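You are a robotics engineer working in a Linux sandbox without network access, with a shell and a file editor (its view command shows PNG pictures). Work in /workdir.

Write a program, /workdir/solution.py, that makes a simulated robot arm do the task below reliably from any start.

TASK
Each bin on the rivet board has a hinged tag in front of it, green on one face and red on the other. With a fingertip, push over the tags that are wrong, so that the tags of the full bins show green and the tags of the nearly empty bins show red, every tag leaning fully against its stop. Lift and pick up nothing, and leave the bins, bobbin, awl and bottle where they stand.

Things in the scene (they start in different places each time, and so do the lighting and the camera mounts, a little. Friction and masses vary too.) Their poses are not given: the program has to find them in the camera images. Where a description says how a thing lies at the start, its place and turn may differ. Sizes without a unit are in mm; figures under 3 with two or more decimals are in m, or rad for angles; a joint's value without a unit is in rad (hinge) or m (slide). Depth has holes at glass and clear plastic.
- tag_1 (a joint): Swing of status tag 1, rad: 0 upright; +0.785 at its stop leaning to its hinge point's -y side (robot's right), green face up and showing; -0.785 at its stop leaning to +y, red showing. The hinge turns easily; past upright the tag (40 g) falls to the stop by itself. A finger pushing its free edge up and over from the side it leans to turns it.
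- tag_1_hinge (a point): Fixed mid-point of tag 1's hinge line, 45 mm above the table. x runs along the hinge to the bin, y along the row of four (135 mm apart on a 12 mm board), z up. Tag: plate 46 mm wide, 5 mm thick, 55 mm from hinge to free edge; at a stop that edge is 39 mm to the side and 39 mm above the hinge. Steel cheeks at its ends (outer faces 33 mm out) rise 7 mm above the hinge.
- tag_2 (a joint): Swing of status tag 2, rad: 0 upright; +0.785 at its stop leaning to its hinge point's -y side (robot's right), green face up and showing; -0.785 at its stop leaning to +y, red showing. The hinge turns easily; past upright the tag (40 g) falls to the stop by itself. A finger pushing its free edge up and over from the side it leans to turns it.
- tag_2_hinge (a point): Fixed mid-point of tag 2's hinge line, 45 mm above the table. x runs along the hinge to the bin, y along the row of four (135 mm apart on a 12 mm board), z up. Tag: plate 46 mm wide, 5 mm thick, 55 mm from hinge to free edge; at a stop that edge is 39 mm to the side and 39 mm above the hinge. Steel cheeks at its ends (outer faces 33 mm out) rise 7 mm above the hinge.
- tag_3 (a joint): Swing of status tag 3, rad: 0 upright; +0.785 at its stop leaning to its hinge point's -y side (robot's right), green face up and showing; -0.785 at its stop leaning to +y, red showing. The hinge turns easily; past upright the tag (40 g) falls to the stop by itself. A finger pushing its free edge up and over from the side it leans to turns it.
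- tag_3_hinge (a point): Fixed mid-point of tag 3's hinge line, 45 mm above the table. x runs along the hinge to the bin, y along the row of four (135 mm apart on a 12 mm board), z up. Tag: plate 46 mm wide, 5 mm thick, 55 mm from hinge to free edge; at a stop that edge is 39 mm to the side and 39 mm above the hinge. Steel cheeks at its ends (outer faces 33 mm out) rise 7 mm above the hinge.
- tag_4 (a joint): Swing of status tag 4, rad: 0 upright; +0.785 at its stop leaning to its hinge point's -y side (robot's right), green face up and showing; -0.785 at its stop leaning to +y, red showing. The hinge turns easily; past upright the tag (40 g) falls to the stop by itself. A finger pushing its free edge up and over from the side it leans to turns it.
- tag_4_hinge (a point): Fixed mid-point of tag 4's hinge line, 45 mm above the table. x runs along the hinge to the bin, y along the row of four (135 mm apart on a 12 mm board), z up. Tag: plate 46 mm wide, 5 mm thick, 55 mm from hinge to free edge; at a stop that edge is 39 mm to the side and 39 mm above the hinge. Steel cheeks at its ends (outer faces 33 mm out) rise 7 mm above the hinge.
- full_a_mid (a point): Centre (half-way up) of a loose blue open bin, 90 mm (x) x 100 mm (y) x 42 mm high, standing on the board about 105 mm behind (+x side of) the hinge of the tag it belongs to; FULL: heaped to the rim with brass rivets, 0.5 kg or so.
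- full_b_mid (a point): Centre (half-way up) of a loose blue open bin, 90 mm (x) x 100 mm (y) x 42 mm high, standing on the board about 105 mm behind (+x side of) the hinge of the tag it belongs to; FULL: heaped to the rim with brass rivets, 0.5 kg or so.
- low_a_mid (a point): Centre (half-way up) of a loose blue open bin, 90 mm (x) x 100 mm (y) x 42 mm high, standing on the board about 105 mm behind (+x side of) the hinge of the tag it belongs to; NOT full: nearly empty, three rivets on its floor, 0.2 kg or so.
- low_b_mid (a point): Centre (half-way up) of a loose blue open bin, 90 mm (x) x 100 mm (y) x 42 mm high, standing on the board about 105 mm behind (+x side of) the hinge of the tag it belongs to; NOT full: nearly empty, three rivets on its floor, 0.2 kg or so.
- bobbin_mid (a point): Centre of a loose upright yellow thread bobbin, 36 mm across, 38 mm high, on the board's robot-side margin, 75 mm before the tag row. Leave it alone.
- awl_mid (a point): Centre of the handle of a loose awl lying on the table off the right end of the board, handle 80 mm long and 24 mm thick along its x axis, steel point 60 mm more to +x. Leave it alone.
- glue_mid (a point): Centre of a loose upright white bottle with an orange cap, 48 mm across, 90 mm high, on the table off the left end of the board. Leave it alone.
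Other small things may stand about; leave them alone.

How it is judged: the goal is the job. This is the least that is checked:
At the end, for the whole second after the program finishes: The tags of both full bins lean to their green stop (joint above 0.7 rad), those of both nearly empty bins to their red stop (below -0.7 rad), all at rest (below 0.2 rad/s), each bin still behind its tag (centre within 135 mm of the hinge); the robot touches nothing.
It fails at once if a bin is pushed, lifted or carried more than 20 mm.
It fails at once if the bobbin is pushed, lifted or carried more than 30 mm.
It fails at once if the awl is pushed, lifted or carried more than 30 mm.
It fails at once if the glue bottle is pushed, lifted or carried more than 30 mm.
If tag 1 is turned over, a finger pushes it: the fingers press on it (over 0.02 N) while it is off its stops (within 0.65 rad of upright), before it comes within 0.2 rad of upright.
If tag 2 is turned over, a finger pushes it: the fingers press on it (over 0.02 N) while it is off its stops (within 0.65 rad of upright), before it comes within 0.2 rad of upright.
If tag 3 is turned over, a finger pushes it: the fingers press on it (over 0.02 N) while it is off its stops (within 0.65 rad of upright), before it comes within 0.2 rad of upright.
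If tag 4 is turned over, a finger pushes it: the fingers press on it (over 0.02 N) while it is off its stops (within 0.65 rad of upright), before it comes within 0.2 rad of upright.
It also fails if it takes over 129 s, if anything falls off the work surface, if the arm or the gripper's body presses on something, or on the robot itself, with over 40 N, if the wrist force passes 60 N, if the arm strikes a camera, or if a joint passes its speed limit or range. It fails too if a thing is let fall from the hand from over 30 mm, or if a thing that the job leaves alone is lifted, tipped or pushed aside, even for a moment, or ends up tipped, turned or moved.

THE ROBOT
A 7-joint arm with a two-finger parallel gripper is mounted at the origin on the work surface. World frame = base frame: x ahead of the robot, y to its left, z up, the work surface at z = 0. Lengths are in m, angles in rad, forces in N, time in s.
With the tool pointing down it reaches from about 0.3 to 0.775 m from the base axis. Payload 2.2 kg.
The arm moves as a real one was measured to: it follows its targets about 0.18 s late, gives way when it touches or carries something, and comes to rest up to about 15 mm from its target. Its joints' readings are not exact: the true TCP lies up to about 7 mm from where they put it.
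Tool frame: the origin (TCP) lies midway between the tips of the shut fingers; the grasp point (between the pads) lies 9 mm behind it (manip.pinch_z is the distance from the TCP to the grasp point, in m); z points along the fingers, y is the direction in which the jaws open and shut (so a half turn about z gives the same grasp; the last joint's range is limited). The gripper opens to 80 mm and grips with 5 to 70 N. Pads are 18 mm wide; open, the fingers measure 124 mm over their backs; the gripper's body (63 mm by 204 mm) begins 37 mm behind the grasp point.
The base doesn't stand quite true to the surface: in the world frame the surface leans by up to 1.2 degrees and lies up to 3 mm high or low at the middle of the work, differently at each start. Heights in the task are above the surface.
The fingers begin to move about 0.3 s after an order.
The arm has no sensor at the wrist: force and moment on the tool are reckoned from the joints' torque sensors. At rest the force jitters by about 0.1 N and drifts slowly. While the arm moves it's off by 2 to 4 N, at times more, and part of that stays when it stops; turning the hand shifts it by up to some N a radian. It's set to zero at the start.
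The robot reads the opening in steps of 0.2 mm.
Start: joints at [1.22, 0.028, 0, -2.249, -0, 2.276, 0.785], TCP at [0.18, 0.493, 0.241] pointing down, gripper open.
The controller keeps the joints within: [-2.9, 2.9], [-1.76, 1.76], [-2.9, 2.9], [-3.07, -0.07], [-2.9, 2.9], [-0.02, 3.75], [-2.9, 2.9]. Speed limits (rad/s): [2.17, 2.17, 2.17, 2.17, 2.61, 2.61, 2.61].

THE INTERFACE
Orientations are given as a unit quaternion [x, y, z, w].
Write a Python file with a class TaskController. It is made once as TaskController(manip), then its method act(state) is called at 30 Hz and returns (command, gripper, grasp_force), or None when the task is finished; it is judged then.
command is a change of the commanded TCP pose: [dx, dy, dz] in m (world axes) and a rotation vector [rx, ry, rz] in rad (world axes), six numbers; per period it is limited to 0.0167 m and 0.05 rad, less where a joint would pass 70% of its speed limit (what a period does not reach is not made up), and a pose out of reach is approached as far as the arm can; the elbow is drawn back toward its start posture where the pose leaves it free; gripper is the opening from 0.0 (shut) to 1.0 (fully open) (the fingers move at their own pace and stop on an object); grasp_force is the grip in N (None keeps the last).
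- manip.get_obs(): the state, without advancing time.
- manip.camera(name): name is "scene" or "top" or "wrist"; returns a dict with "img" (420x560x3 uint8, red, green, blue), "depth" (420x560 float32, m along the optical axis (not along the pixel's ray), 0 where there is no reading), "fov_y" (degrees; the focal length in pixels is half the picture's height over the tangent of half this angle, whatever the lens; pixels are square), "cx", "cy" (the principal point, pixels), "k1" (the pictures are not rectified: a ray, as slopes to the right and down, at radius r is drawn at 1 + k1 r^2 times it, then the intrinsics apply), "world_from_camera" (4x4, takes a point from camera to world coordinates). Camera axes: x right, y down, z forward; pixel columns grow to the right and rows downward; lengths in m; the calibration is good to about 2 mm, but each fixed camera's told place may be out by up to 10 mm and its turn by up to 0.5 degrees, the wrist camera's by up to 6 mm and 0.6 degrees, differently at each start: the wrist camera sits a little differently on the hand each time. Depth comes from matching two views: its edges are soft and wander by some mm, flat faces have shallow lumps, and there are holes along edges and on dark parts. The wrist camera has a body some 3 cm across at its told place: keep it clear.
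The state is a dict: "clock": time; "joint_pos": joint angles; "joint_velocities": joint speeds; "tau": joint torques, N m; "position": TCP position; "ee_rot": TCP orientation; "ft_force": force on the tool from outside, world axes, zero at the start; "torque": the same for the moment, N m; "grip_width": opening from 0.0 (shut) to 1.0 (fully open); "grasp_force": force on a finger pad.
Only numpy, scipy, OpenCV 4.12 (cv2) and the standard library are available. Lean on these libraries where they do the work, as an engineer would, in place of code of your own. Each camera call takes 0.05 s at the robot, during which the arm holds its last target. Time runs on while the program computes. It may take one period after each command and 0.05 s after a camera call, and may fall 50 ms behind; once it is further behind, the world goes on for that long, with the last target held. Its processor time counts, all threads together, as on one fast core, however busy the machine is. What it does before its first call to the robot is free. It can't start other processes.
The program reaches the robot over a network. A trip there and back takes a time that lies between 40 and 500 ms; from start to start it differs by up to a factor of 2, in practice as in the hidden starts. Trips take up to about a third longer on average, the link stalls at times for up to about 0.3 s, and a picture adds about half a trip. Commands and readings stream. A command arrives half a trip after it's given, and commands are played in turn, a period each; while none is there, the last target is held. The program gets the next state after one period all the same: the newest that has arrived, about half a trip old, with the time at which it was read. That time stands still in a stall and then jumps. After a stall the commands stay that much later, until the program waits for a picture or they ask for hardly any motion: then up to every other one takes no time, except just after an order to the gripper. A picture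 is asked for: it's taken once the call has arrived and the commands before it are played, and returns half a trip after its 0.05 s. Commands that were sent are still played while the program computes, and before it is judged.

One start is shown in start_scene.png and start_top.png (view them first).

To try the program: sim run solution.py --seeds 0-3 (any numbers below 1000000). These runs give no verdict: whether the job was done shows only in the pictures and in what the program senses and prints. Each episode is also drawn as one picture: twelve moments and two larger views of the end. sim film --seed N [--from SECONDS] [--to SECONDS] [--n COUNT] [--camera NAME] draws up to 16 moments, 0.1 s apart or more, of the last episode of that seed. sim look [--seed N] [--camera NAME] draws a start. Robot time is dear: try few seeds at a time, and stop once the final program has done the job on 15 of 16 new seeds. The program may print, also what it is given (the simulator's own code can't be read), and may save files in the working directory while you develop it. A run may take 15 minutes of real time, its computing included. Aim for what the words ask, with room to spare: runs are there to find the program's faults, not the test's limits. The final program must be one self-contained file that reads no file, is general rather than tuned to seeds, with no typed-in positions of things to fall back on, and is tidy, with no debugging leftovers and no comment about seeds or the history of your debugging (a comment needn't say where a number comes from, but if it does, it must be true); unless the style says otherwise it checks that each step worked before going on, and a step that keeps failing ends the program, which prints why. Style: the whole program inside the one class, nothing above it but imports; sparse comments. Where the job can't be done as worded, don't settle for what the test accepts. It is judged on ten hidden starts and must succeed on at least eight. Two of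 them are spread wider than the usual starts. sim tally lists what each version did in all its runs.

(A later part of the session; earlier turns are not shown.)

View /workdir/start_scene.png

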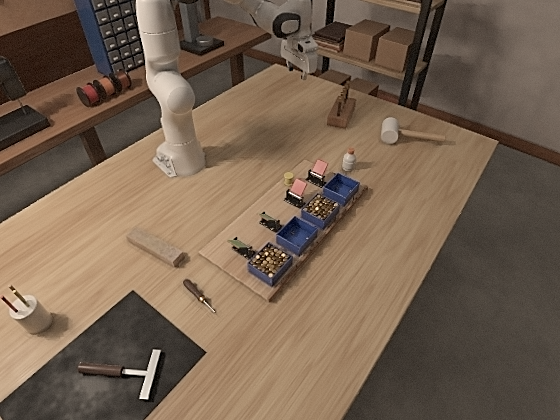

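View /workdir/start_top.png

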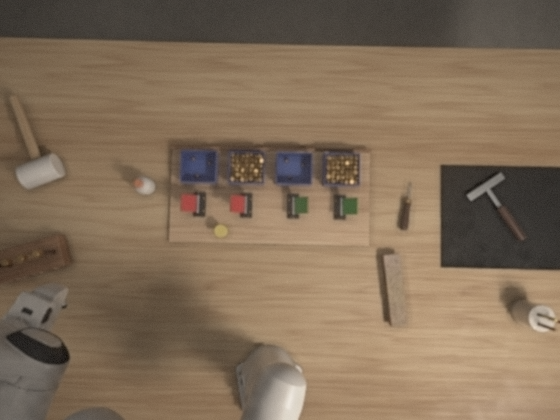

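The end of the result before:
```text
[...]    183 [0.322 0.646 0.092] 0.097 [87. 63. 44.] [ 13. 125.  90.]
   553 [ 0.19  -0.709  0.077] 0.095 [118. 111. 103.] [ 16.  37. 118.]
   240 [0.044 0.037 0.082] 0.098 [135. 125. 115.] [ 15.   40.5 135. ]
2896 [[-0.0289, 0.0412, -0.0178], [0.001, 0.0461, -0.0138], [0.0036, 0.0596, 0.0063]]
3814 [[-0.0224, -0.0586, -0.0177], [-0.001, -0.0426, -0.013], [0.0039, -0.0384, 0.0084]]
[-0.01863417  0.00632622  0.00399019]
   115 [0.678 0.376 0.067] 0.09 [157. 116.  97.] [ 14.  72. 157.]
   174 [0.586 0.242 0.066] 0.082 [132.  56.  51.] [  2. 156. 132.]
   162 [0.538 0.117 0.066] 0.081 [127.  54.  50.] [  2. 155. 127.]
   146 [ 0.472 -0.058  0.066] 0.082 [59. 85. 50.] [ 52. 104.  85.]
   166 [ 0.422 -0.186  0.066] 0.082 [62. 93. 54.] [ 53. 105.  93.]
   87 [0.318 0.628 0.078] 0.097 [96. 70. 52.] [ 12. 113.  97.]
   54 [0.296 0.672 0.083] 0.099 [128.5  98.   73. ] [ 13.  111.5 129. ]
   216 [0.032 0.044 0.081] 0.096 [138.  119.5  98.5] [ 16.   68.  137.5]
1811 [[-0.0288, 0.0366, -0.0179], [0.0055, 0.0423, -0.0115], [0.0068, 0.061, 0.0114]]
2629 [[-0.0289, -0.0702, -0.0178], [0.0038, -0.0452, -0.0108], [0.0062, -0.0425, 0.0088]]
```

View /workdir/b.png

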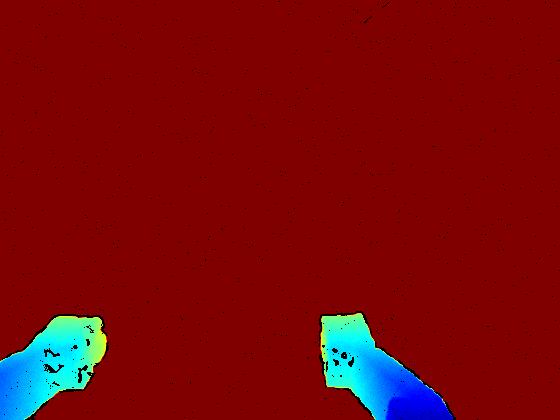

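```bash
cd /workdir; cat > solution.py <<'E'
import itertools

import cv2
import numpy as np
from scipy.optimize import least_squares
from scipy.spatial.transform import Rotation


class TaskController:
    """Turns the wrong tags over with the narrow side of the shut fingers.

    The row frame has x along the hinges, y along the row and z up.
    A tag's side is the sign of the y it leans to.
    """

    RED, GREEN = 1, -1
    RATE = 30
    PITCH = 0.135
    HINGE_HEIGHT = 0.045
    TAG_LENGTH = 0.055
    FACE_OUT, FACE_UP = 0.018, 0.021  # hinge to the centre of the showing face
    BIN_BEHIND = 0.105
    FINGER_HALF = 0.009
    TRAVEL_UP = 0.095  # fingertip above the hinges between pushes
    TRIES = 3

    class Failure(Exception):
        pass

    def __init__(self, manip):
        self.manip = manip
        self.steps = self.run()

    def act(self, state):
        self.state = state
        return next(self.steps, None)

    def run(self):
        self.target = np.array(self.state["position"])
        self.attitude = Rotation.from_quat(self.state["ee_rot"])
        self.sag = np.zeros(3)
        try:
            hinges, sides, wanted = self.survey()
            for i in reversed(range(4)):
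                if sides[i] != wanted[i]:
                    yield from self.set_tag(i + 1, hinges[i], wanted[i])
        except self.Failure as reason:
            print("Stopped:", reason)

    def set_tag(self, number, hinge, wanted):
        for attempt in range(self.TRIES + 1):
            yield from self.move([hinge + self.row @ [0, -0.068, self.TRAVEL_UP]], 0.25, self.pushing)
            yield from self.settle()
            hinge, side, lean = self.inspect(hinge)
            print(number, hinge, side, lean, self.state["clock"])
            if side == wanted:
                return
            yield from self.push(hinge, side)

    def push(self, hinge, side):
        def place(out, up):
            return hinge + self.row @ [0, side * out, up]

        yield from self.reach(place(0.066, 0.065), 0.15, 0.003)
        yield from self.reach(place(0.066, 0.018), 0.06, 0.003)
        arc = [place(self.FINGER_HALF + self.TAG_LENGTH * np.sin(a), self.TAG_LENGTH * np.cos(a) - 0.016)
               for a in np.linspace(0.85, -0.4, 8)]
        yield from self.move(arc, 0.04)
        yield from self.move([place(-0.012, self.TRAVEL_UP)], 0.1)

    # Motion

    def hold(self, seconds):
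        for _ in range(round(seconds * self.RATE)):
            yield np.zeros(6), 0.0, 20.0

    def move(self, path, speed, attitude=None):
        knots = np.vstack([self.target, np.asarray(path) + self.sag])
        along = np.r_[0, np.cumsum(np.linalg.norm(np.diff(knots, axis=0), axis=1))]
        turn = np.zeros(3) if attitude is None else (attitude * self.attitude.inv()).as_rotvec()
        seconds = max(along[-1] / speed, np.linalg.norm(turn) / 0.5, 0.2) + 0.1
        share = (1 - np.cos(np.linspace(0, np.pi, int(seconds * self.RATE)))) / 2
        for before, now in zip(share, share[1:]):
            point = np.array([np.interp(now * along[-1], along, axis) for axis in knots.T])
            step, self.target = point - self.target, point
            twist = turn * (now - before)
            self.attitude = Rotation.from_rotvec(twist) * self.attitude
            yield np.r_[step, twist], 0.0, 20.0

    def settle(self):
        yield from self.hold(1.2)

    def reach(self, goal, speed, tolerance):
        for _ in range(5):
            yield from self.move([goal], speed)
            yield from self.settle()
            error = goal - self.state["position"]
            print("  err", (error * 1000).round(1), "sag", (self.sag * 1000).round(1), round(self.state["clock"], 1))
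            if np.linalg.norm(error) < tolerance:
                return
            self.sag += error

    # Vision

    @staticmethod
    def cloud(shot):
        depth = shot["depth"]
        rows, cols = depth.shape
        f = rows / 2 / np.tan(np.radians(shot["fov_y"]) / 2)
        K = np.array([[f, 0, shot["cx"]], [0, f, shot["cy"]], [0, 0, 1]])
        pixels = np.dstack(np.meshgrid(np.arange(cols), np.arange(rows))).astype(np.float32)
        rays = cv2.undistortPoints(pixels.reshape(-1, 1, 2), K, np.array([shot["k1"], 0, 0, 0]))
        local = np.dstack([rays.reshape(rows, cols, 2) * depth[..., None], depth])
        pose = shot["world_from_camera"]
        points = local @ pose[:3, :3].T + pose[:3, 3]
        points[depth <= 0] = np.nan
        return points

    @staticmethod
    def heights(points):
        p = points[::5, ::5].reshape(-1, 3)
        p = p[(np.abs(p[:, 2]) < 0.05) & (np.hypot(p[:, 0], p[:, 1]) < 0.9)]
        A = np.c_[p[:, :2], np.ones(len(p))]
        plane = least_squares(lambda c: A @ c - p[:, 2], np.zeros(3), loss="cauchy", f_scale=0.002).x
        return points[..., 2] - points[..., :2] @ plane[:2] - plane[2]

    def faces(self, image, points, allowed, min_pixels):
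        hue, saturation, _ = cv2.split(cv2.cvtColor(cv2.GaussianBlur(image, (3, 3), 0), cv2.COLOR_RGB2HSV))
        colours = {self.RED: ((hue < 8) | (hue > 168)) & (saturation > 70),
                   self.GREEN: (hue > 38) & (hue < 85) & (saturation > 45)}
        found = []
        for side, colour in colours.items():
            _, labels, stats, _ = cv2.connectedComponentsWithStats((colour & allowed).astype(np.uint8))
            for label in np.flatnonzero(stats[1:, cv2.CC_STAT_AREA] >= min_pixels) + 1:
                found.append((side, points[labels == label]))
        return found

    def survey(self):
        shot = self.manip.camera("top")
        points = self.cloud(shot)
        height = self.heights(points)
        faces = self.faces(shot["img"], points, (height > 0.04) & (height < 0.1), 35)
        faces = sorted(((side, p.mean(axis=0)) for side, p in faces), key=lambda face: face[1][1])
        slots = (np.arange(4) - 1.5) * self.PITCH
        best = 0.012, None
        for four in itertools.combinations(faces, 4):
            sides = np.array([side for side, _ in four])
            centres = np.array([centre for _, centre in four])
            offsets = slots + sides * self.FACE_OUT
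            along, middle = np.polyfit(offsets, centres, 1)
            along /= np.linalg.norm(along)
            misfit = np.linalg.norm(middle + np.outer(offsets, along) - centres, axis=1).max()
            if misfit < best[0]:
                best = misfit, (sides, along, middle)
        if best[1] is None:
            raise self.Failure("no row of four tags in the top picture")
        sides, along, middle = best[1]
        self.row = Rotation.from_euler("z", np.arctan2(-along[0], along[1])).as_matrix()
        self.pushing = Rotation.from_matrix(self.row[:, [1, 0, 2]] * [1, 1, -1])
        hinges = middle + np.outer(slots, along) - [0, 0, self.FACE_UP]
        levels = []
        for hinge in hinges:
            inside = np.abs(((points - hinge) @ self.row)[..., :2] - [self.BIN_BEHIND, 0]).max(axis=2) < 0.025
            levels.append(np.median(height[inside]))
        wanted = np.where(np.array(levels) > 0.033, self.GREEN, self.RED)
        print(best[0], hinges.round(4).tolist(), sides, np.round(levels, 3), wanted)
        return hinges, sides, wanted

    def inspect(self, hinge):
        shot = self.manip.camera("wrist")
        local = (self.cloud(shot) - hinge) @ self.row
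        near = (np.abs(local - [0, 0, self.FACE_UP]) < [0.06, 0.075, 0.04]).all(axis=2)
        side, face = max(self.faces(shot["img"], local, near, 500), key=lambda f: len(f[1]))
        low, high = np.percentile(face, [2, 98], axis=0)
        print("  size", (high - low).round(4), len(face))
        lean = np.arctan(np.polyfit(face[:, 2], face[:, 1], 1)[0])
        return hinge + self.row @ ((low + high) / 2 - [0, side * self.FACE_OUT, self.FACE_UP]), side, lean
E
cat > wrap.txt <<'E'


import pickle, time
_Base = TaskController
class _M:
    def __init__(s, m, o): s.m=m; s.o=o; s.pinch_z=m.pinch_z
    def get_obs(s): return s.m.get_obs()
    def camera(s, n):
        c=s.m.camera(n); s.o.shots.append((n,c,s.o.state,len(s.o.log))); return c
class TaskController(_Base):
    def __init__(s, m):
        s.shots=[]; s.log=[]
        super().__init__(_M(m,s))
    def act(s, st):
        try: r=super().act(st)
        except Exception:
            import traceback; print(traceback.format_exc()); r=None
        s.log.append((st, s.target.copy(), s.attitude.as_quat()))
        if r is None:
            n='d/r%d.pkl'%(time.time()*1000%1e9); print(n)
            pickle.dump((s.shots,s.log),open(n,'wb'))
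        return r
E
cat solution.py wrap.txt > dbg.py; sim run dbg.py --seeds 0-1; ls pics
```

```text
seed 0: ran (61.5 s, 0.12 s of it while the program computed)
  peaks (forces smoothed over 0.04 s; joint_speed as a share of its limit): {'wrist_N': 3.71, 'joint_speed': 0.36}
  printed:
    0.0018659185102738905 [[0.4613, -0.3177, 0.0438], [0.49, -0.1858, 0.0456], [0.5188, -0.0539, 0.0474], [0.5475, 0.078, 0.0491]] [ 1 -1 -1  1] [0.05  0.014 0.015 0.05 ] [-1  1  1 -1]
      size [0.0446 0.0343 0.0347] 7969
    4 [0.54735967 0.07125979 0.05522979] 1 0.7418962182832542 4.1
      err [ 3.7  0.2 -1.2] sag [0. 0. 0.] 6.8
      err [ 0.3  0.  -0.8] sag [ 3.7  0.2 -1.2] 8.3
      err [ 1.6  0.7 -1.2] sag [ 3.7  0.2 -1.2] 10.3
      size [0.0451 0.0345 0.0361] 7305
    4 [0.54664068 0.06647554 0.05379829] -1 -0.7467346616165834 14.6167
      size [0.0449 0.0346 0.0366] 7833
    3 [ 0.51719019 -0.06638715  0.05193816] -1 -0.6787205142152215 16.95
      err [-6.3 -1.6 -0.5] sag [ 3.7  0.2 -1.2] 19.0
      err [-3.3  0.2  1.8] sag [-2.6 -1.4 -1.6] 20.5
      err [-1.8  0.2  3.1] sag [-5.9 -1.2  0.2] 21.9
      err [-0.5  0.2  0.3] sag [-7.7 -1.   3.3] 23.4
      err [ 6.4 -1.4 -5.5] sag [-7.7 -1.   3.3] 25.5
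      err [ 6.2 -1.6 -1.2] sag [-1.3 -2.3 -2.2] 26.9
      err [-0.4  0.1  0. ] sag [ 5.  -4.  -3.4] 28.4
      size [0.0442 0.0337 0.0338] 9672
    3 [ 0.51792652 -0.06210431  0.05334569] 1 0.7764927313953632 32.75
      size [0.0451 0.0347 0.0368] 7883
    2 [ 0.48800597 -0.19914437  0.05072844] -1 -0.6837624689034028 35.25
      err [-0.9  0.1  1.6] sag [ 5.  -4.  -3.4] 37.3
      err [-0.9 -0.3  0.8] sag [ 5.  -4.  -3.4] 39.3
      size [0.0442 0.0346 0.0339] 9292
    2 [ 0.48849147 -0.19489057  0.05176699] 1 0.7706574768736639 43.6833
      size [0.044  0.0342 0.0336] 8078
    1 [ 0.45905992 -0.32731368  0.05075893] 1 0.7691241969660038 46.0
      err [-12.6   4.7   6.5] sag [ 5.  -4.  -3.4] 48.7
      err [ 0.2 -0.1 -0.3] sag [-7.6  0.7  3.1] 50.1
      err [ 5.9 -2.8 -5. ] sag [-7.6  0.7  3.1] 52.2
      err [ 6.  -2.8 -1.6] sag [-1.7 -2.1 -1.9] 53.6
      err [-0.1  0.6  0. ] sag [ 4.3 -4.9 -3.5] 55.1
      size [0.0448 0.0347 0.0364] 7351
    1 [ 0.45789427 -0.33247772  0.04950994] -1 -0.7250432975784634 59.425
    d/r221150780.pkl
seed 1: ran (29.47 s, 0.07 s of it while the program computed)
  peaks (forces smoothed over 0.04 s; joint_speed as a share of its limit): {'wrist_N': 2.52, 'joint_speed': 0.32}
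  printed:
    0.0011100631341759623 [[0.4321, -0.1594, 0.0371], [0.4806, -0.0334, 0.0374], [0.529, 0.0926, 0.0378], [0.5775, 0.2186, 0.0382]] [-1 -1  1  1] [0.014 0.05  0.049 0.015] [ 1 -1 -1  1]
      size [0.0452 0.0351 0.0362] 8279
    3 [0.53739091 0.07596752 0.04916137] 1 0.7022617899458475 4.025
      err [ 3.6  0.2 -1.1] sag [0. 0. 0.] 6.7
      err [ 0.5  0.1 -0.8] sag [ 3.6  0.2 -1.1] 8.2
      err [ 1.7  0.8 -1.3] sag [ 3.6  0.2 -1.1] 10.2
      size [0.0445 0.0337 0.0363] 7255
    3 [0.53571462 0.07147361 0.04910687] -1 -0.7191336756044201 14.4917
      size [0.0447 0.0333 0.0373] 8509
    1 [ 0.43706662 -0.18163566  0.05039156] -1 -0.6498122465166501 17.375
      err [ 0.2 -4.8 -0.9] sag [ 3.6  0.2 -1.1] 19.4
      err [-0.1 -0.9 -1. ] sag [ 3.8 -4.5 -2.1] 20.9
      err [-0.5 -0.5 -0.5] sag [ 3.8 -4.5 -2.1] 23.0
      size [0.044  0.035  0.0339] 9187
    1 [ 0.43781329 -0.17843971  0.05056922] 1 0.7825952070059348 27.3917
    d/r221132802.pkl
seed 0 drawn, picture: /workdir/pics/film_6_0.png
seed 1 drawn, picture: /workdir/pics/film_6_1.png
2 run
film_6_0.png
film_6_1.png
```

View /workdir/pics/film_6_0.png

```bash
cd /workdir; cat > p.py <<'E'
import pickle,sys,cv2,numpy as np
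from scipy.spatial.transform import Rotation as R
from solution import TaskController as T
shots,log=pickle.load(open(sys.argv[1],'rb'))
ims=[c['img'][...,::-1] for n,c,s,i in shots if n=='wrist'][:4]
cv2.imwrite('a.png',np.vstack([np.hstack(ims[:2]),np.hstack(ims[2:4])]))
W=1600;im=np.full((1200,W,3),255,'uint8')
P=np.array([l[0]['position'] for l in log]);C=np.array([l[1] for l in log]);F=np.array([l[0]['ft_force'] for l in log])
E=np.array([(R.from_quat(l[0]['ee_rot'])*R.from_quat(l[2]).inv()).as_rotvec() for l in log])
def pl(y,row,lo,hi,col):
    cv2.polylines(im,[np.c_[np.linspace(0,W,len(y)),row*240+240-(y-lo)/(hi-lo)*240].astype('int32')],False,col)
for k in range(3):
    lo,hi=P[150:,k].min()-.01,P[150:,k].max()+.01
    pl(P[:,k],k,lo,hi,(0,0,255));pl(C[:,k],k,lo,hi,(255,0,0))
    col=[(0,0,255),(0,160,0),(255,0,0)][k]
    pl(F[:,k],3,-8,8,col);pl(E[:,k],4,-.05,.05,col)
cv2.imwrite('b.png',im)
for n,c,st,i in shots:
    if n!='wrist':continue
    L=(T.cloud(c)-st['position'])@R.from_quat(st['ee_rot']).as_matrix()
    k=(np.abs(L)<[.025,.035,.02]).all(2)
    p=L[k];print(k.sum(),np.percentile(p,[2,50,98],axis=0).round(4).tolist())
E
python3 p.py d/r221150780.pkl
```

View /workdir/a.png

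View /workdir/b.png

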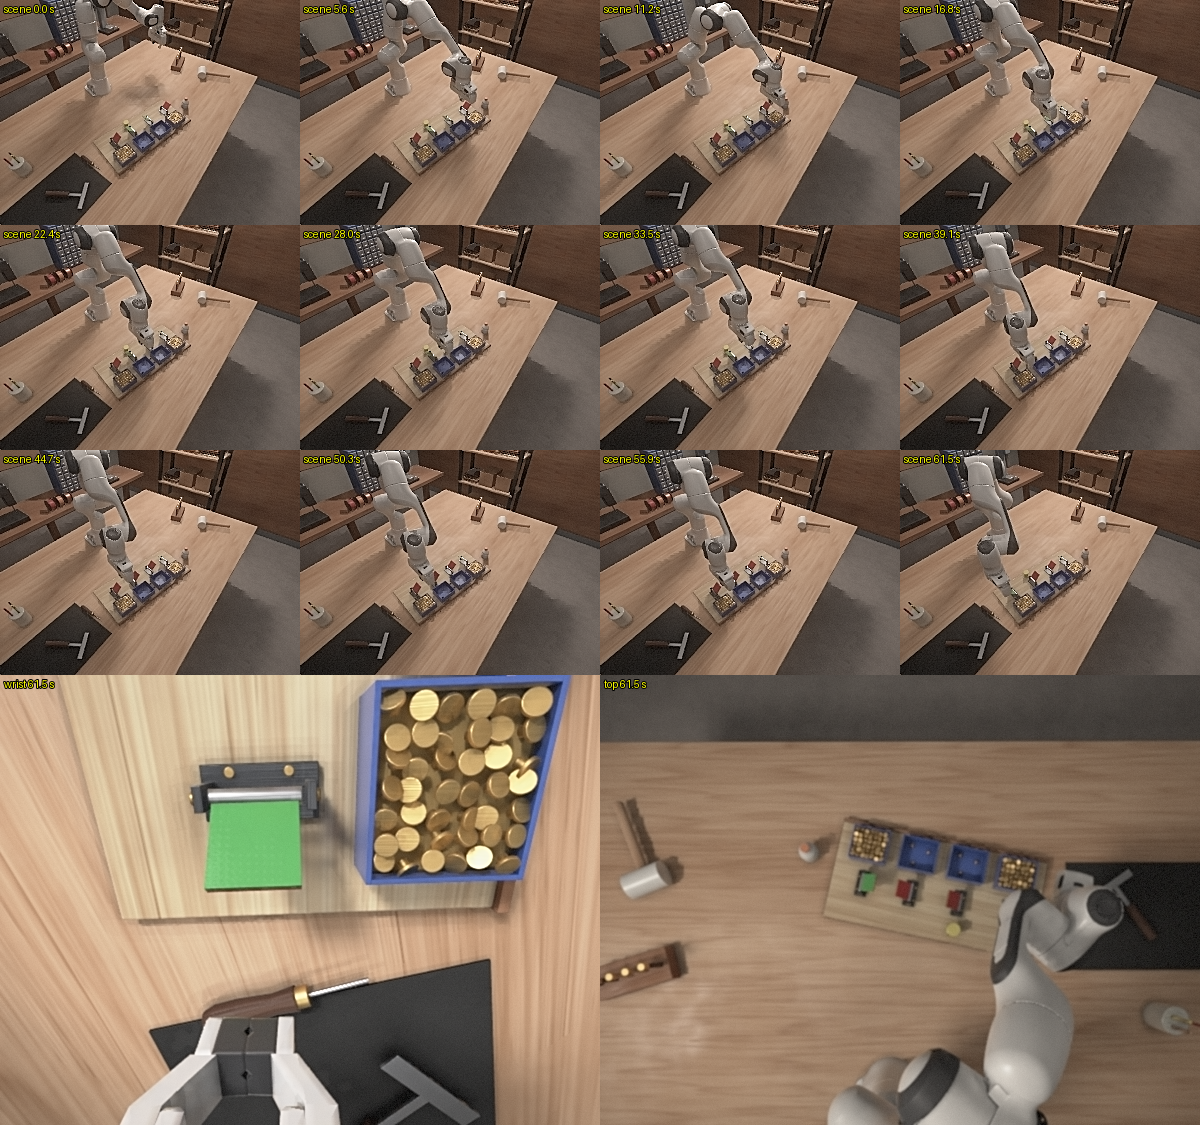

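```text
5185 [[-0.0136, -0.0109, -0.0198], [0.0049, 0.003, -0.0172], [0.0064, 0.0169, -0.0021]]
4568 [[-0.0143, -0.0118, -0.0199], [0.0049, 0.0029, -0.0165], [0.0064, 0.0164, -0.0002]]
4670 [[-0.0131, -0.0111, -0.0199], [0.0048, 0.0029, -0.0167], [0.0062, 0.0166, -0.0019]]
4507 [[-0.0127, -0.0112, -0.0199], [0.0048, 0.0031, -0.0165], [0.0062, 0.0166, -0.0012]]
4575 [[-0.0142, -0.0112, -0.0199], [0.005, 0.0031, -0.0165], [0.0064, 0.0168, -0.0005]]
4466 [[-0.0141, -0.011, -0.02], [0.0048, 0.0034, -0.0163], [0.0061, 0.0168, -0.0013]]
4547 [[-0.0136, -0.0108, -0.0199], [0.0052, 0.0035, -0.0165], [0.0066, 0.0171, -0.0002]]
4499 [[-0.013, -0.0108, -0.0199], [0.0047, 0.0034, -0.0165], [0.0061, 0.0168, -0.0011]]
```

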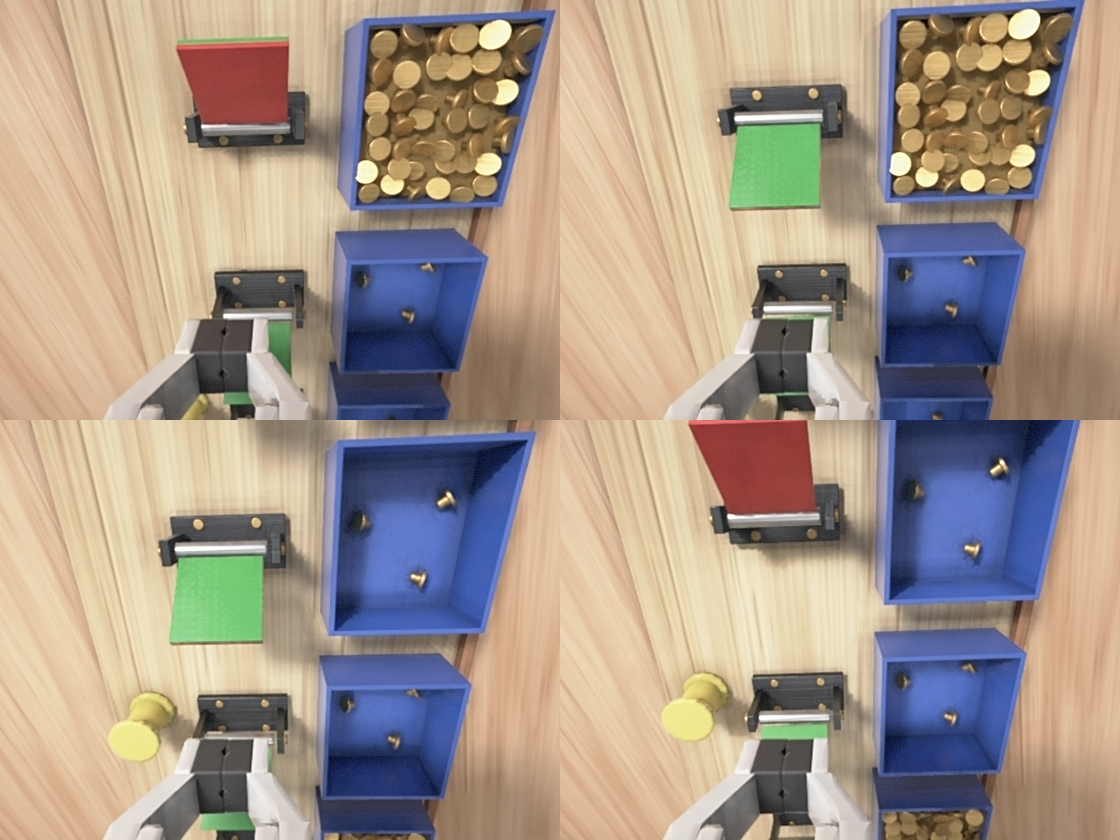

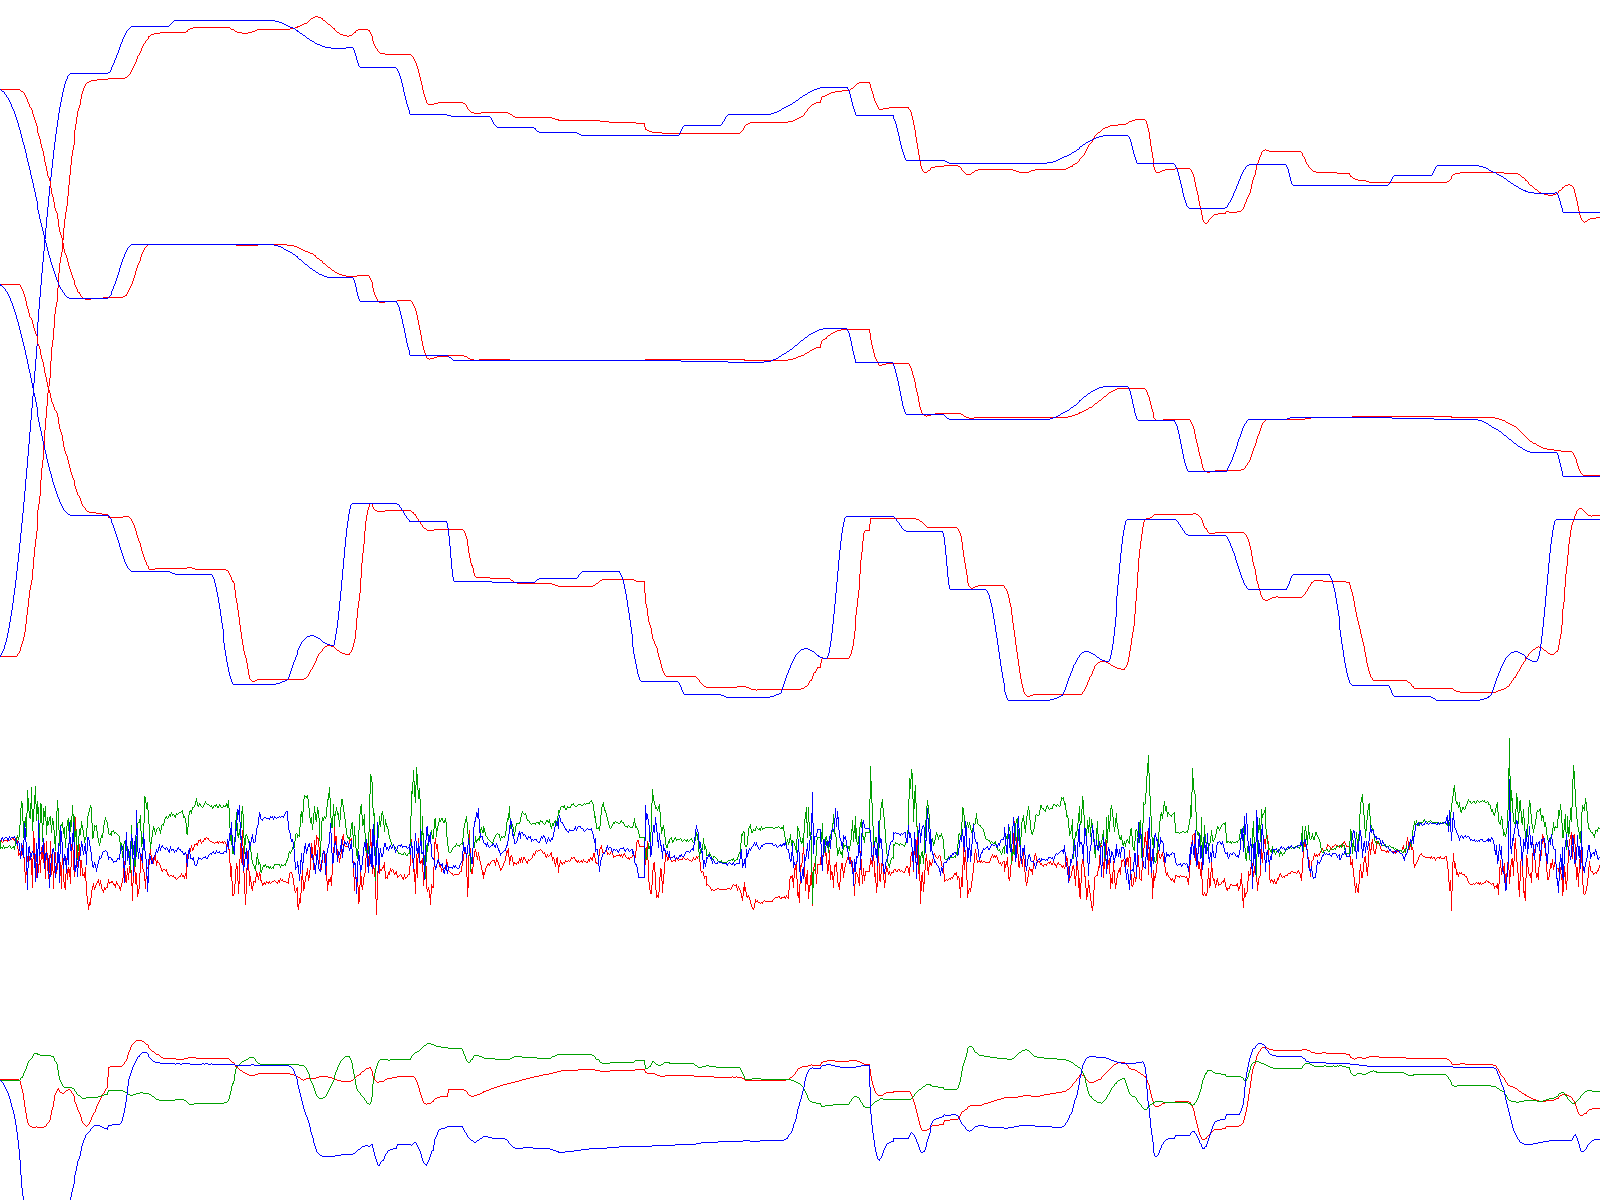

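```bash
cd /workdir; cat > f.py <<'E'
import pickle,sys,cv2,numpy as np,glob
from scipy.spatial.transform import Rotation as R
from solution import TaskController as T
out=[]
for f in sorted(glob.glob('d/r*.pkl')):
  shots,log=pickle.load(open(f,'rb'))
  im=np.full((500,1000,3),255,'uint8')
  for n,c,st,i in shots[1:4]:
    L=(T.cloud(c)-st['position'])@R.from_quat(st['ee_rot']).as_matrix()
    k=(np.abs(L)<[.03,.04,.035]).all(2);p=L[k]
    for j in(0,1):
        u=(250+500*j+p[:,j]*6000).astype(int);v=(250+p[:,2]*6000).astype(int);im[v,u]=0
    q=p[p[:,2]>-0.02]; face=q[q[:,0]>np.percentile(q[:,0],90)-0.003]
    print(f,len(face),np.median(face[:,0]).round(4),np.percentile(face[:,1],[2,98]).mean().round(4),np.percentile(face[:,2],99).round(4))
  cv2.line(im,(0,250),(1000,250),(0,0,255));[cv2.line(im,(x,0),(x,500),(0,0,255)) for x in(250,750,303,197)]
  out.append(im)
cv2.imwrite('a.png',np.vstack(out))
E
python3 f.py
```

View /workdir/a.png

```text
d/r221132802.pkl 3268 0.0063 -0.0029 -0.0037
d/r221132802.pkl 3217 0.0063 -0.0031 -0.004
d/r221132802.pkl 3236 0.0058 -0.0027 -0.0037
d/r221150780.pkl 3236 0.0055 0.0033 -0.0039
d/r221150780.pkl 3033 0.0054 0.0029 -0.0048
d/r221150780.pkl 3080 0.0052 0.0031 -0.0045
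```

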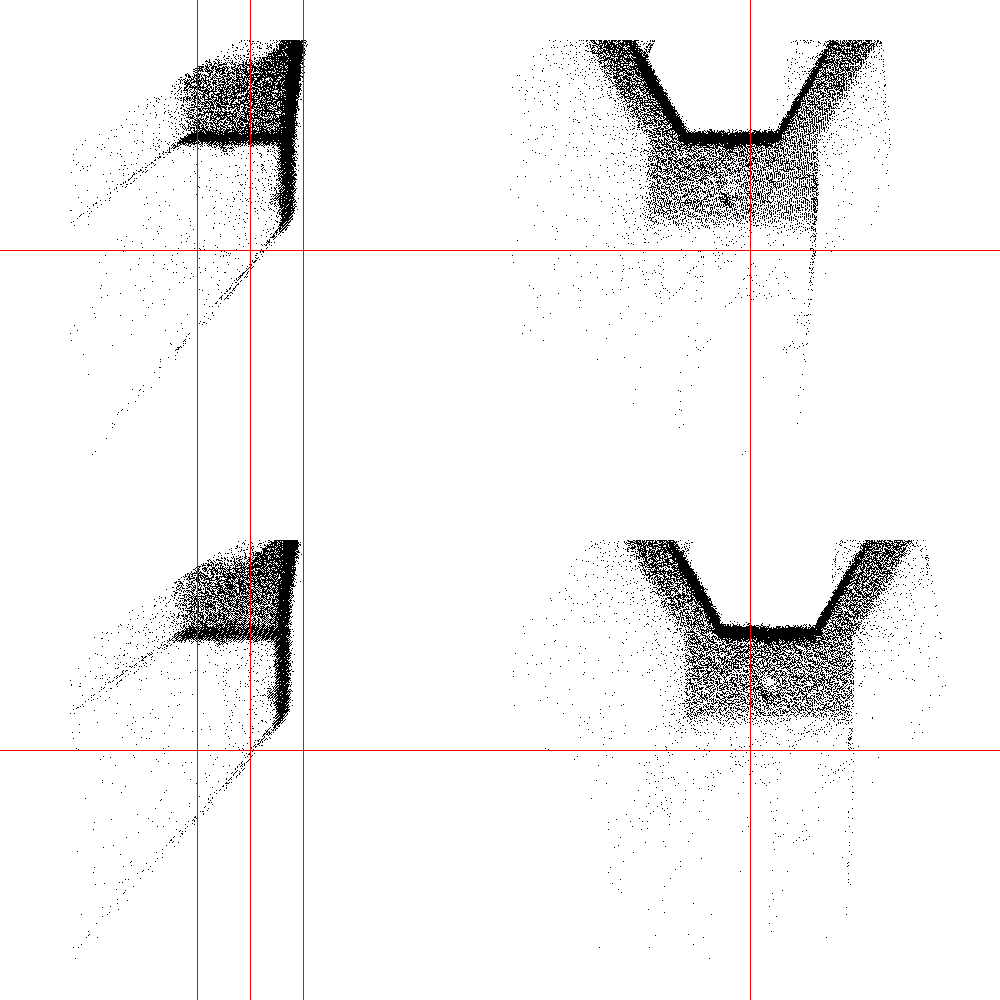

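```bash
cd /workdir; cat > solution.py <<'E'
import itertools

import cv2
import numpy as np
from scipy.optimize import least_squares
from scipy.spatial.transform import Rotation


class TaskController:
    """Turns the wrong tags over with the narrow side of the shut fingers.

    The row frame has x along the hinges, y along the row and z up.
    A tag's side is the sign of the y it leans to.
    """

    RED, GREEN = 1, -1
    RATE = 30
    TRIES = 3
    PITCH = 0.135
    TAG_LENGTH = 0.055
    FACE_OUT, FACE_UP = 0.020, 0.023  # from the hinge to the centre of the showing face
    BIN_BEHIND = 0.105
    FULL_LEVEL = 0.033  # above the table, midway between a bin's floor and its rim
    FINGER_HALF = 0.009
    CLEAR_UP = 0.105  # fingertip above the hinges between pushes
    FORCE_LIMIT = 18.0

    class Failure(Exception):
        """A step keeps failing."""

    class Blocked(Exception):
        """The fingers met something or did not get where they were sent."""

    def __init__(self, manip):
        self.manip = manip
        self.steps = self.run()

    def act(self, state):
        self.state = state
        return next(self.steps, None)

    # The job

    def run(self):
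        self.target = np.array(self.state["position"])
        self.attitude = Rotation.from_quat(self.state["ee_rot"])
        self.tracking_offset = np.zeros(3)
        home, home_attitude = self.target.copy(), self.attitude
        try:
            for rounds_left in reversed(range(self.TRIES)):
                wrong = self.survey()
                if not wrong:
                    print("Done: every tag matches its bin.")
                    return
                if not rounds_left:
                    raise self.Failure("some tags still look wrong from above")
                jaws_along_hinge = Rotation.from_matrix(self.row[:, [1, 0, 2]] * [1, 1, -1])
                first = self.viewpoint(wrong[0][1])
                yield from self.move([[*first[:2], home[2]]], 0.25, jaws_along_hinge)
                for number, hinge, wanted in wrong:
                    yield from self.set_tag(number, hinge, wanted)
                yield from self.move([[*self.target[:2], home[2]]], 0.15)
                yield from self.move([home], 0.25, home_attitude)
                yield from self.settle()
        except self.Failure as reason:
            print("Stopped:", reason)

    def set_tag(self, number, hinge, wanted):
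        for pushes_left in reversed(range(self.TRIES + 1)):
            hinge, side = yield from self.locate(number, hinge)
            if side == wanted:
                return
            if not pushes_left:
                raise self.Failure(f"tag {number} does not turn over")
            try:
                yield from self.push(hinge, side)
            except self.Blocked as reason:
                print(f"Tag {number}: {reason}")
            self.tracking_offset = np.zeros(3)
            yield from self.move([[*self.target[:2], hinge[2] + self.CLEAR_UP]], 0.1)

    def viewpoint(self, hinge):
        return hinge + self.row @ [0, -0.048, self.CLEAR_UP]

    def locate(self, number, hinge):
        for _ in range(self.TRIES):
            yield from self.move([self.viewpoint(hinge)], 0.2)
            yield from self.settle()
            hinge, side = self.inspect(hinge)
            if side is not None:
                return hinge, side
        raise self.Failure(f"the wrist camera does not see tag {number} lying at a stop")

    def push(self, hinge, side):
        def place(out, up):
            return hinge + self.row @ [0, side * out, up]

        # Going down midway between two hinges clears both tags, however they lean.
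        midway = self.PITCH / 2
        yield from self.reach(place(midway, 0.065), 0.15)
        yield from self.reach(place(midway, 0.019), 0.05)
        # Following the free edge's arc keeps friction from jamming the tag.
        arc = [place(self.TAG_LENGTH * np.sin(angle) + self.FINGER_HALF, self.TAG_LENGTH * np.cos(angle) - 0.016)
               for angle in np.linspace(0.85, -0.5, 10)]
        yield from self.move(arc, 0.035, guarded=True)
        yield from self.hold(0.3, guarded=True)

    # Motion

    def command(self, change, guarded):
        if guarded and np.linalg.norm(self.state["ft_force"]) > self.FORCE_LIMIT:
            raise self.Blocked("unexpected contact")
        self.target = self.target + change[:3]
        self.attitude = Rotation.from_rotvec(change[3:]) * self.attitude
        return change, 0.0, 20.0

    def hold(self, seconds, guarded=False):
        for _ in range(round(seconds * self.RATE)):
            yield self.command(np.zeros(6), guarded)

    def move(self, path, speed, attitude=None, guarded=False):
        knots = np.vstack([self.target, np.asarray(path) + self.tracking_offset])
        along = np.r_[0, np.cumsum(np.linalg.norm(np.diff(knots, axis=0), axis=1))]
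        turn = np.zeros(3) if attitude is None else (attitude * self.attitude.inv()).as_rotvec()
        seconds = max(along[-1] / speed, np.linalg.norm(turn) / 0.5) + 0.25
        share = (1 - np.cos(np.linspace(0, np.pi, int(seconds * self.RATE)))) / 2
        points = np.column_stack([np.interp(share * along[-1], along, axis) for axis in knots.T])
        for change in np.diff(np.c_[points, np.outer(share, turn)], axis=0):
            yield self.command(change, guarded)

    def settle(self, guarded=False):
        """Outwaits the link's delay, then waits for fresh readings of an arm at rest."""
        yield from self.hold(0.9, guarded)
        for _ in range(10):
            before = self.state
            yield from self.hold(0.2, guarded)
            fresh = self.state["clock"] - before["clock"] > 0.1
            if fresh and np.linalg.norm(self.state["position"] - before["position"]) < 0.0005:
                return

    def reach(self, goal, speed):
        """Moves to goal and takes out the error the arm comes to rest with."""
        tolerance = np.array([0.008, 0.003, 0.004])
        for _ in range(5):
            yield from self.move([goal], speed, guarded=True)
            yield from self.settle(guarded=True)
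            error = goal - self.state["position"]
            if (np.abs(error @ self.row) < tolerance).all():
                return
            self.tracking_offset += 0.8 * error
            if np.linalg.norm(self.tracking_offset) > 0.03:
                break
        raise self.Blocked("the arm does not come to its target")

    # Vision

    @staticmethod
    def cloud(shot):
        """World point of each pixel, NaN where there is no depth."""
        depth = shot["depth"]
        rows, cols = depth.shape
        focal = rows / 2 / np.tan(np.radians(shot["fov_y"]) / 2)
        intrinsics = np.array([[focal, 0, shot["cx"]], [0, focal, shot["cy"]], [0, 0, 1]])
        pixels = np.dstack(np.meshgrid(np.arange(cols), np.arange(rows))).astype(np.float32)
        rays = cv2.undistortPoints(pixels.reshape(-1, 1, 2), intrinsics, np.array([shot["k1"], 0, 0, 0]))
        local = np.dstack([rays.reshape(rows, cols, 2) * depth[..., None], depth])
        pose = shot["world_from_camera"]
        points = local @ pose[:3, :3].T + pose[:3, 3]
        points[depth <= 0] = np.nan
        return points

    @staticmethod
    def above_table(points):
        sample = points[::5, ::5].reshape(-1, 3)
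        sample = sample[(np.abs(sample[:, 2]) < 0.05) & (np.hypot(sample[:, 0], sample[:, 1]) < 0.9)]
        design = np.c_[sample[:, :2], np.ones(len(sample))]
        plane = least_squares(lambda c: design @ c - sample[:, 2], np.zeros(3), loss="cauchy", f_scale=0.002).x
        return points[..., 2] - points[..., :2] @ plane[:2] - plane[2]

    def faces(self, image, points, allowed, min_pixels):
        """Side and points of each red or green patch among the allowed pixels."""
        hue, saturation, _ = cv2.split(cv2.cvtColor(cv2.GaussianBlur(image, (3, 3), 0), cv2.COLOR_RGB2HSV))
        colours = {self.RED: ((hue < 8) | (hue > 168)) & (saturation > 70),
                   self.GREEN: (hue > 38) & (hue < 85) & (saturation > 45)}
        found = []
        for side, colour in colours.items():
            _, labels, stats, _ = cv2.connectedComponentsWithStats((colour & allowed).astype(np.uint8))
            for label in np.flatnonzero(stats[1:, cv2.CC_STAT_AREA] >= min_pixels) + 1:
                found.append((side, points[labels == label]))
        return found

    def fit_row(self, faces):
        """Hinges and sides of the four faces that best form the row, right to left, or None."""
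        faces = sorted(((side, face.mean(axis=0)) for side, face in faces), key=lambda face: face[1][1])
        slots = (np.arange(4) - 1.5) * self.PITCH
        best, least = None, 0.015
        for four in itertools.combinations(faces, 4):
            sides, centres = map(np.array, zip(*four))
            offsets = slots + sides * self.FACE_OUT
            along, middle = np.polyfit(offsets, centres, 1)
            along /= np.linalg.norm(along)
            misfit = np.linalg.norm(middle + np.outer(offsets, along) - centres, axis=1).max()
            if misfit < least:
                best, least = (middle + np.outer(slots, along) - [0, 0, self.FACE_UP], sides), misfit
        return best

    def survey(self):
        """Sets the row frame and lists the wrong tags, left to right: number, hinge, wanted side."""
        for _ in range(self.TRIES):
            shot = self.manip.camera("top")
            points = self.cloud(shot)
            height = self.above_table(points)
            tags = self.fit_row(self.faces(shot["img"], points, (height > 0.04) & (height < 0.1), 30))
            if tags is None:
                trouble = "the top camera sees no row of four tags"
                continue
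            hinges, sides = tags
            along = hinges[-1] - hinges[0]
            self.row = Rotation.from_euler("z", np.arctan2(-along[0], along[1])).as_matrix()
            wanted = []
            for hinge in hinges:
                from_bin = ((points - hinge) @ self.row)[..., :2] - [self.BIN_BEHIND, 0]
                level = np.median(height[np.abs(from_bin).max(axis=2) < 0.025])
                wanted.append(self.GREEN if level > self.FULL_LEVEL else self.RED)
            if wanted.count(self.GREEN) == 2:
                return [(i + 1, hinges[i], wanted[i]) for i in reversed(range(4)) if sides[i] != wanted[i]]
            trouble = "the top camera does not see two full and two nearly empty bins"
        raise self.Failure(trouble)

    def mount_error(self, points):
        """How far beside their true place the wrist camera sees the shut fingers, in world axes."""
        tool = Rotation.from_quat(self.state["ee_rot"]).as_matrix()
        local = (points - self.state["position"]) @ tool
        tips = local[(np.abs(local - [0, 0, -0.008]) < [0.025, 0.03, 0.011]).all(axis=2)]
        if len(tips) < 300:
            return np.zeros(3)
        flank = tips[tips[:, 0] > np.percentile(tips[:, 0], 90) - 0.003]
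        error = [np.median(flank[:, 0]) - self.FINGER_HALF, np.percentile(flank[:, 1], [2, 98]).mean(), 0]
        return tool @ np.clip(error, -0.008, 0.008)

    def inspect(self, hinge):
        """Refined hinge and the tag's side; the side is None unless a whole face is seen leaning that way."""
        shot = self.manip.camera("wrist")
        points = self.cloud(shot)
        local = (points - self.mount_error(points) - hinge) @ self.row
        near = (np.abs(local - [0, 0, self.FACE_UP]) < [0.06, 0.075, 0.04]).all(axis=2)
        faces = self.faces(shot["img"], local, near, 1000)
        if not faces:
            return hinge, None
        side, face = max(faces, key=lambda found: len(found[1]))
        low, high = np.percentile(face, [2, 98], axis=0)
        hinge = hinge + self.row @ ((low + high) / 2 - [0, side * self.FACE_OUT, self.FACE_UP])
        whole = (np.abs(high - low - [0.044, 0.035, 0.035]) < 0.007).all()
        lean = side * np.arctan(np.polyfit(face[:, 2], face[:, 1], 1)[0])
        return hinge, (side if whole and lean > 0.55 else None)
E
cat >> wrap.txt <<'E'
    def inspect(s, h):
        r=super().inspect(h); print('insp t=%.1f'%s.state['clock'], r[0].round(4), r[1], 'shift',((r[0]-h)@s.row*1000).round(1), 'mount',(s._me@s.row*1000).round(1)); s._h=r[0]; return r
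    def mount_error(s,p):
        s._me=super().mount_error(p); return s._me
    def survey(s):
        r=super().survey(); print('survey',[(n,w) for n,h,w in r],'yaw %.0f'%np.degrees(np.arctan2(s.row[1,0],s.row[0,0]))); return r
    def reach(s,g,v):
        t=s.state['clock']; i=len(s.log)
        yield from super().reach(g,v)
        if v<0.1:
            e=(np.array([l[0]['position'] for l in s.log[i:]])-g)@s.row*1000
            print('   descent max|dy| %.1f max|dx| %.1f minz %.1f  %.1fs'%(np.abs(e[:,1]).max(),np.abs(e[:,0]).max(),e[:,2].min(),s.state['clock']-t))
E
cat solution.py wrap.txt > dbg.py; rm d/r*; sim run dbg.py --seeds 2-5
```

```text
seed 2: ran (64.2 s, 0.22 s of it while the program computed)
  peaks (forces smoothed over 0.04 s; joint_speed as a share of its limit): {'wrist_N': 2.39, 'joint_speed': 0.37}
  printed:
    survey [(4, 1), (3, -1), (2, 1), (1, -1)] yaw -3
    insp t=4.8 [0.5153 0.2011 0.0482] -1 shift [-2.  -4.5 -3.6] mount [ 1.3 -5.4  0.1]
       descent max|dy| 2.8 max|dx| 2.4 minz 2.3  2.2s
    insp t=15.0 [0.5157 0.202  0.0498] 1 shift [0.3 0.9 1.6] mount [ 1.1 -5.4 -0. ]
    insp t=18.1 [0.5069 0.0666 0.0479] 1 shift [-2.5 -4.3 -2. ] mount [ 1.4 -5.9  0. ]
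       descent max|dy| 1.7 max|dx| 6.8 minz 2.6  2.2s
    insp t=28.6 [0.5066 0.0661 0.0457] -1 shift [-0.3 -0.5 -2.2] mount [ 1.3 -6.   0. ]
    insp t=31.7 [ 0.4982 -0.07    0.044 ] -1 shift [-3.3 -6.2 -3.9] mount [ 1.3 -5.8  0.1]
       descent max|dy| 2.1 max|dx| 2.7 minz 2.5  2.2s
    insp t=42.2 [ 0.4978 -0.0698  0.0454] 1 shift [-0.4  0.1  1.5] mount [ 1.5 -5.3  0. ]
    insp t=45.2 [ 0.4887 -0.2053  0.0439] 1 shift [-4.9 -6.9 -2.1] mount [ 1.7 -5.8  0.1]
       descent max|dy| 1.4 max|dx| 3.6 minz 2.4  2.2s
    insp t=55.8 [ 0.4888 -0.2058  0.0424] -1 shift [ 0.1 -0.5 -1.5] mount [ 1.5 -6.   0.1]
    survey [] yaw -3
    Done: every tag matches its bin.
    d/r221296501.pkl
seed 3: ran (37.59 s, 0.18 s of it while the program computed)
  peaks (forces smoothed over 0.04 s; joint_speed as a share of its limit): {'wrist_N': 3.1, 'joint_speed': 0.37}
  printed:
    survey [(3, 1), (1, -1)] yaw -1
    insp t=4.6 [0.5069 0.1344 0.047 ] -1 shift [4.5 2.4 4.4] mount [ 1.3  0.2 -0. ]
       descent max|dy| 1.8 max|dx| 1.5 minz 2.3  2.3s
    insp t=15.1 [0.5075 0.1345 0.0481] 1 shift [0.7 0.2 1.1] mount [ 1.1  0.2 -0. ]
    insp t=18.7 [ 0.4983 -0.1373  0.0457] 1 shift [1.  0.7 3.7] mount [ 1.6 -0.4  0. ]
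       descent max|dy| 0.7 max|dx| 3.4 minz 2.4  2.2s
    insp t=29.3 [ 0.498  -0.1375  0.0451] -1 shift [-0.3 -0.2 -0.6] mount [ 1.4 -0.7  0. ]
    survey [] yaw -1
    Done: every tag matches its bin.
    d/r221280461.pkl
seed 4: ran (67.14 s, 0.2 s of it while the program computed)
  peaks (forces smoothed over 0.04 s; joint_speed as a share of its limit): {'wrist_N': 5.13, 'joint_speed': 0.44}
  printed:
    survey [(4, -1), (3, 1), (2, 1), (1, -1)] yaw 14
    insp t=4.5 [0.4954 0.1836 0.0435] 1 shift [ 6.9 -6.6  8.6] mount [ 1.1  0.4 -0. ]
       descent max|dy| 2.0 max|dx| 6.9 minz 2.6  2.2s
    insp t=15.2 [0.4963 0.1843 0.0443] -1 shift [1.  0.5 0.8] mount [ 1.  -0.7  0. ]
    insp t=18.3 [0.5285 0.0523 0.0441] -1 shift [ 8.1 -7.1  9. ] mount [ 1.1 -0.6  0. ]
       descent max|dy| 3.3 max|dx| 6.5 minz 0.9  3.6s
    insp t=30.1 [0.5277 0.0514 0.0438] 1 shift [-1.  -0.6 -0.3] mount [ 1.2 -0.2  0. ]
    insp t=33.2 [ 0.5605 -0.08    0.0442] -1 shift [ 8.1 -8.2  8.9] mount [ 1.1 -0.6  0. ]
       descent max|dy| 2.4 max|dx| 2.7 minz 1.3  2.2s
    insp t=45.0 [ 0.5594 -0.0809  0.0438] 1 shift [-1.3 -0.6 -0.5] mount [ 1.3 -0.4  0. ]
    insp t=47.9 [ 0.591  -0.213   0.0417] 1 shift [ 6.4 -9.7  6.1] mount [1.6 0.  0. ]
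       descent max|dy| 1.6 max|dx| 7.3 minz 2.5  2.2s
    insp t=58.4 [ 0.5922 -0.2124  0.0444] -1 shift [1.3 0.3 2.8] mount [ 1.1 -0.9  0. ]
    survey [] yaw 14
    Done: every tag matches its bin.
    d/r221297273.pkl
seed 5: ran (63.86 s, 0.24 s of it while the program computed)
  peaks (forces smoothed over 0.04 s; joint_speed as a share of its limit): {'wrist_N': 5.29, 'joint_speed': 0.4}
  printed:
    survey [(4, 1), (3, -1), (2, -1), (1, 1)] yaw 7
    insp t=4.2 [0.4487 0.2027 0.0448] -1 shift [ 4.  -3.1  3.9] mount [ 2.2  2.6 -0.1]
       descent max|dy| 0.7 max|dx| 1.9 minz 2.3  2.2s
    insp t=14.3 [0.4484 0.2031 0.0472] 1 shift [-0.2  0.4  2.4] mount [2. 3. 0.]
    insp t=17.1 [0.4653 0.0687 0.0445] 1 shift [ 4.3 -3.1  5.7] mount [ 2.1  2.3 -0. ]
       descent max|dy| 1.1 max|dx| 6.5 minz 2.6  2.2s
    insp t=27.6 [0.4656 0.0677 0.0426] -1 shift [ 0.2 -1.1 -1.9] mount [2.3 2.2 0. ]
    insp t=30.5 [ 0.482  -0.0667  0.0422] 1 shift [ 4.6 -4.5  5.5] mount [ 2.1  2.4 -0. ]
       descent max|dy| 0.7 max|dx| 3.4 minz 2.3  2.3s
    insp t=40.9 [ 0.4825 -0.0675  0.0405] -1 shift [ 0.3 -0.9 -1.8] mount [2.3 2.2 0. ]
    insp t=43.9 [ 0.4991 -0.2027  0.0383] -1 shift [ 5.2 -6.6  3.8] mount [ 2.2  2.3 -0. ]
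       descent max|dy| 2.9 max|dx| 2.4 minz 1.6  2.2s
    insp t=55.5 [ 0.4981 -0.2021  0.04  ] 1 shift [-0.9  0.7  1.6] mount [2.4 2.3 0. ]
    survey [] yaw 7
    Done: every tag matches its bin.
    d/r221297064.pkl
seed 2 drawn, picture: /workdir/pics/film_10_2.png
seed 3 drawn, picture: /workdir/pics/film_10_3.png
seed 4 drawn, picture: /workdir/pics/film_10_4.png
seed 5 drawn, picture: /workdir/pics/film_10_5.png
4 run
```

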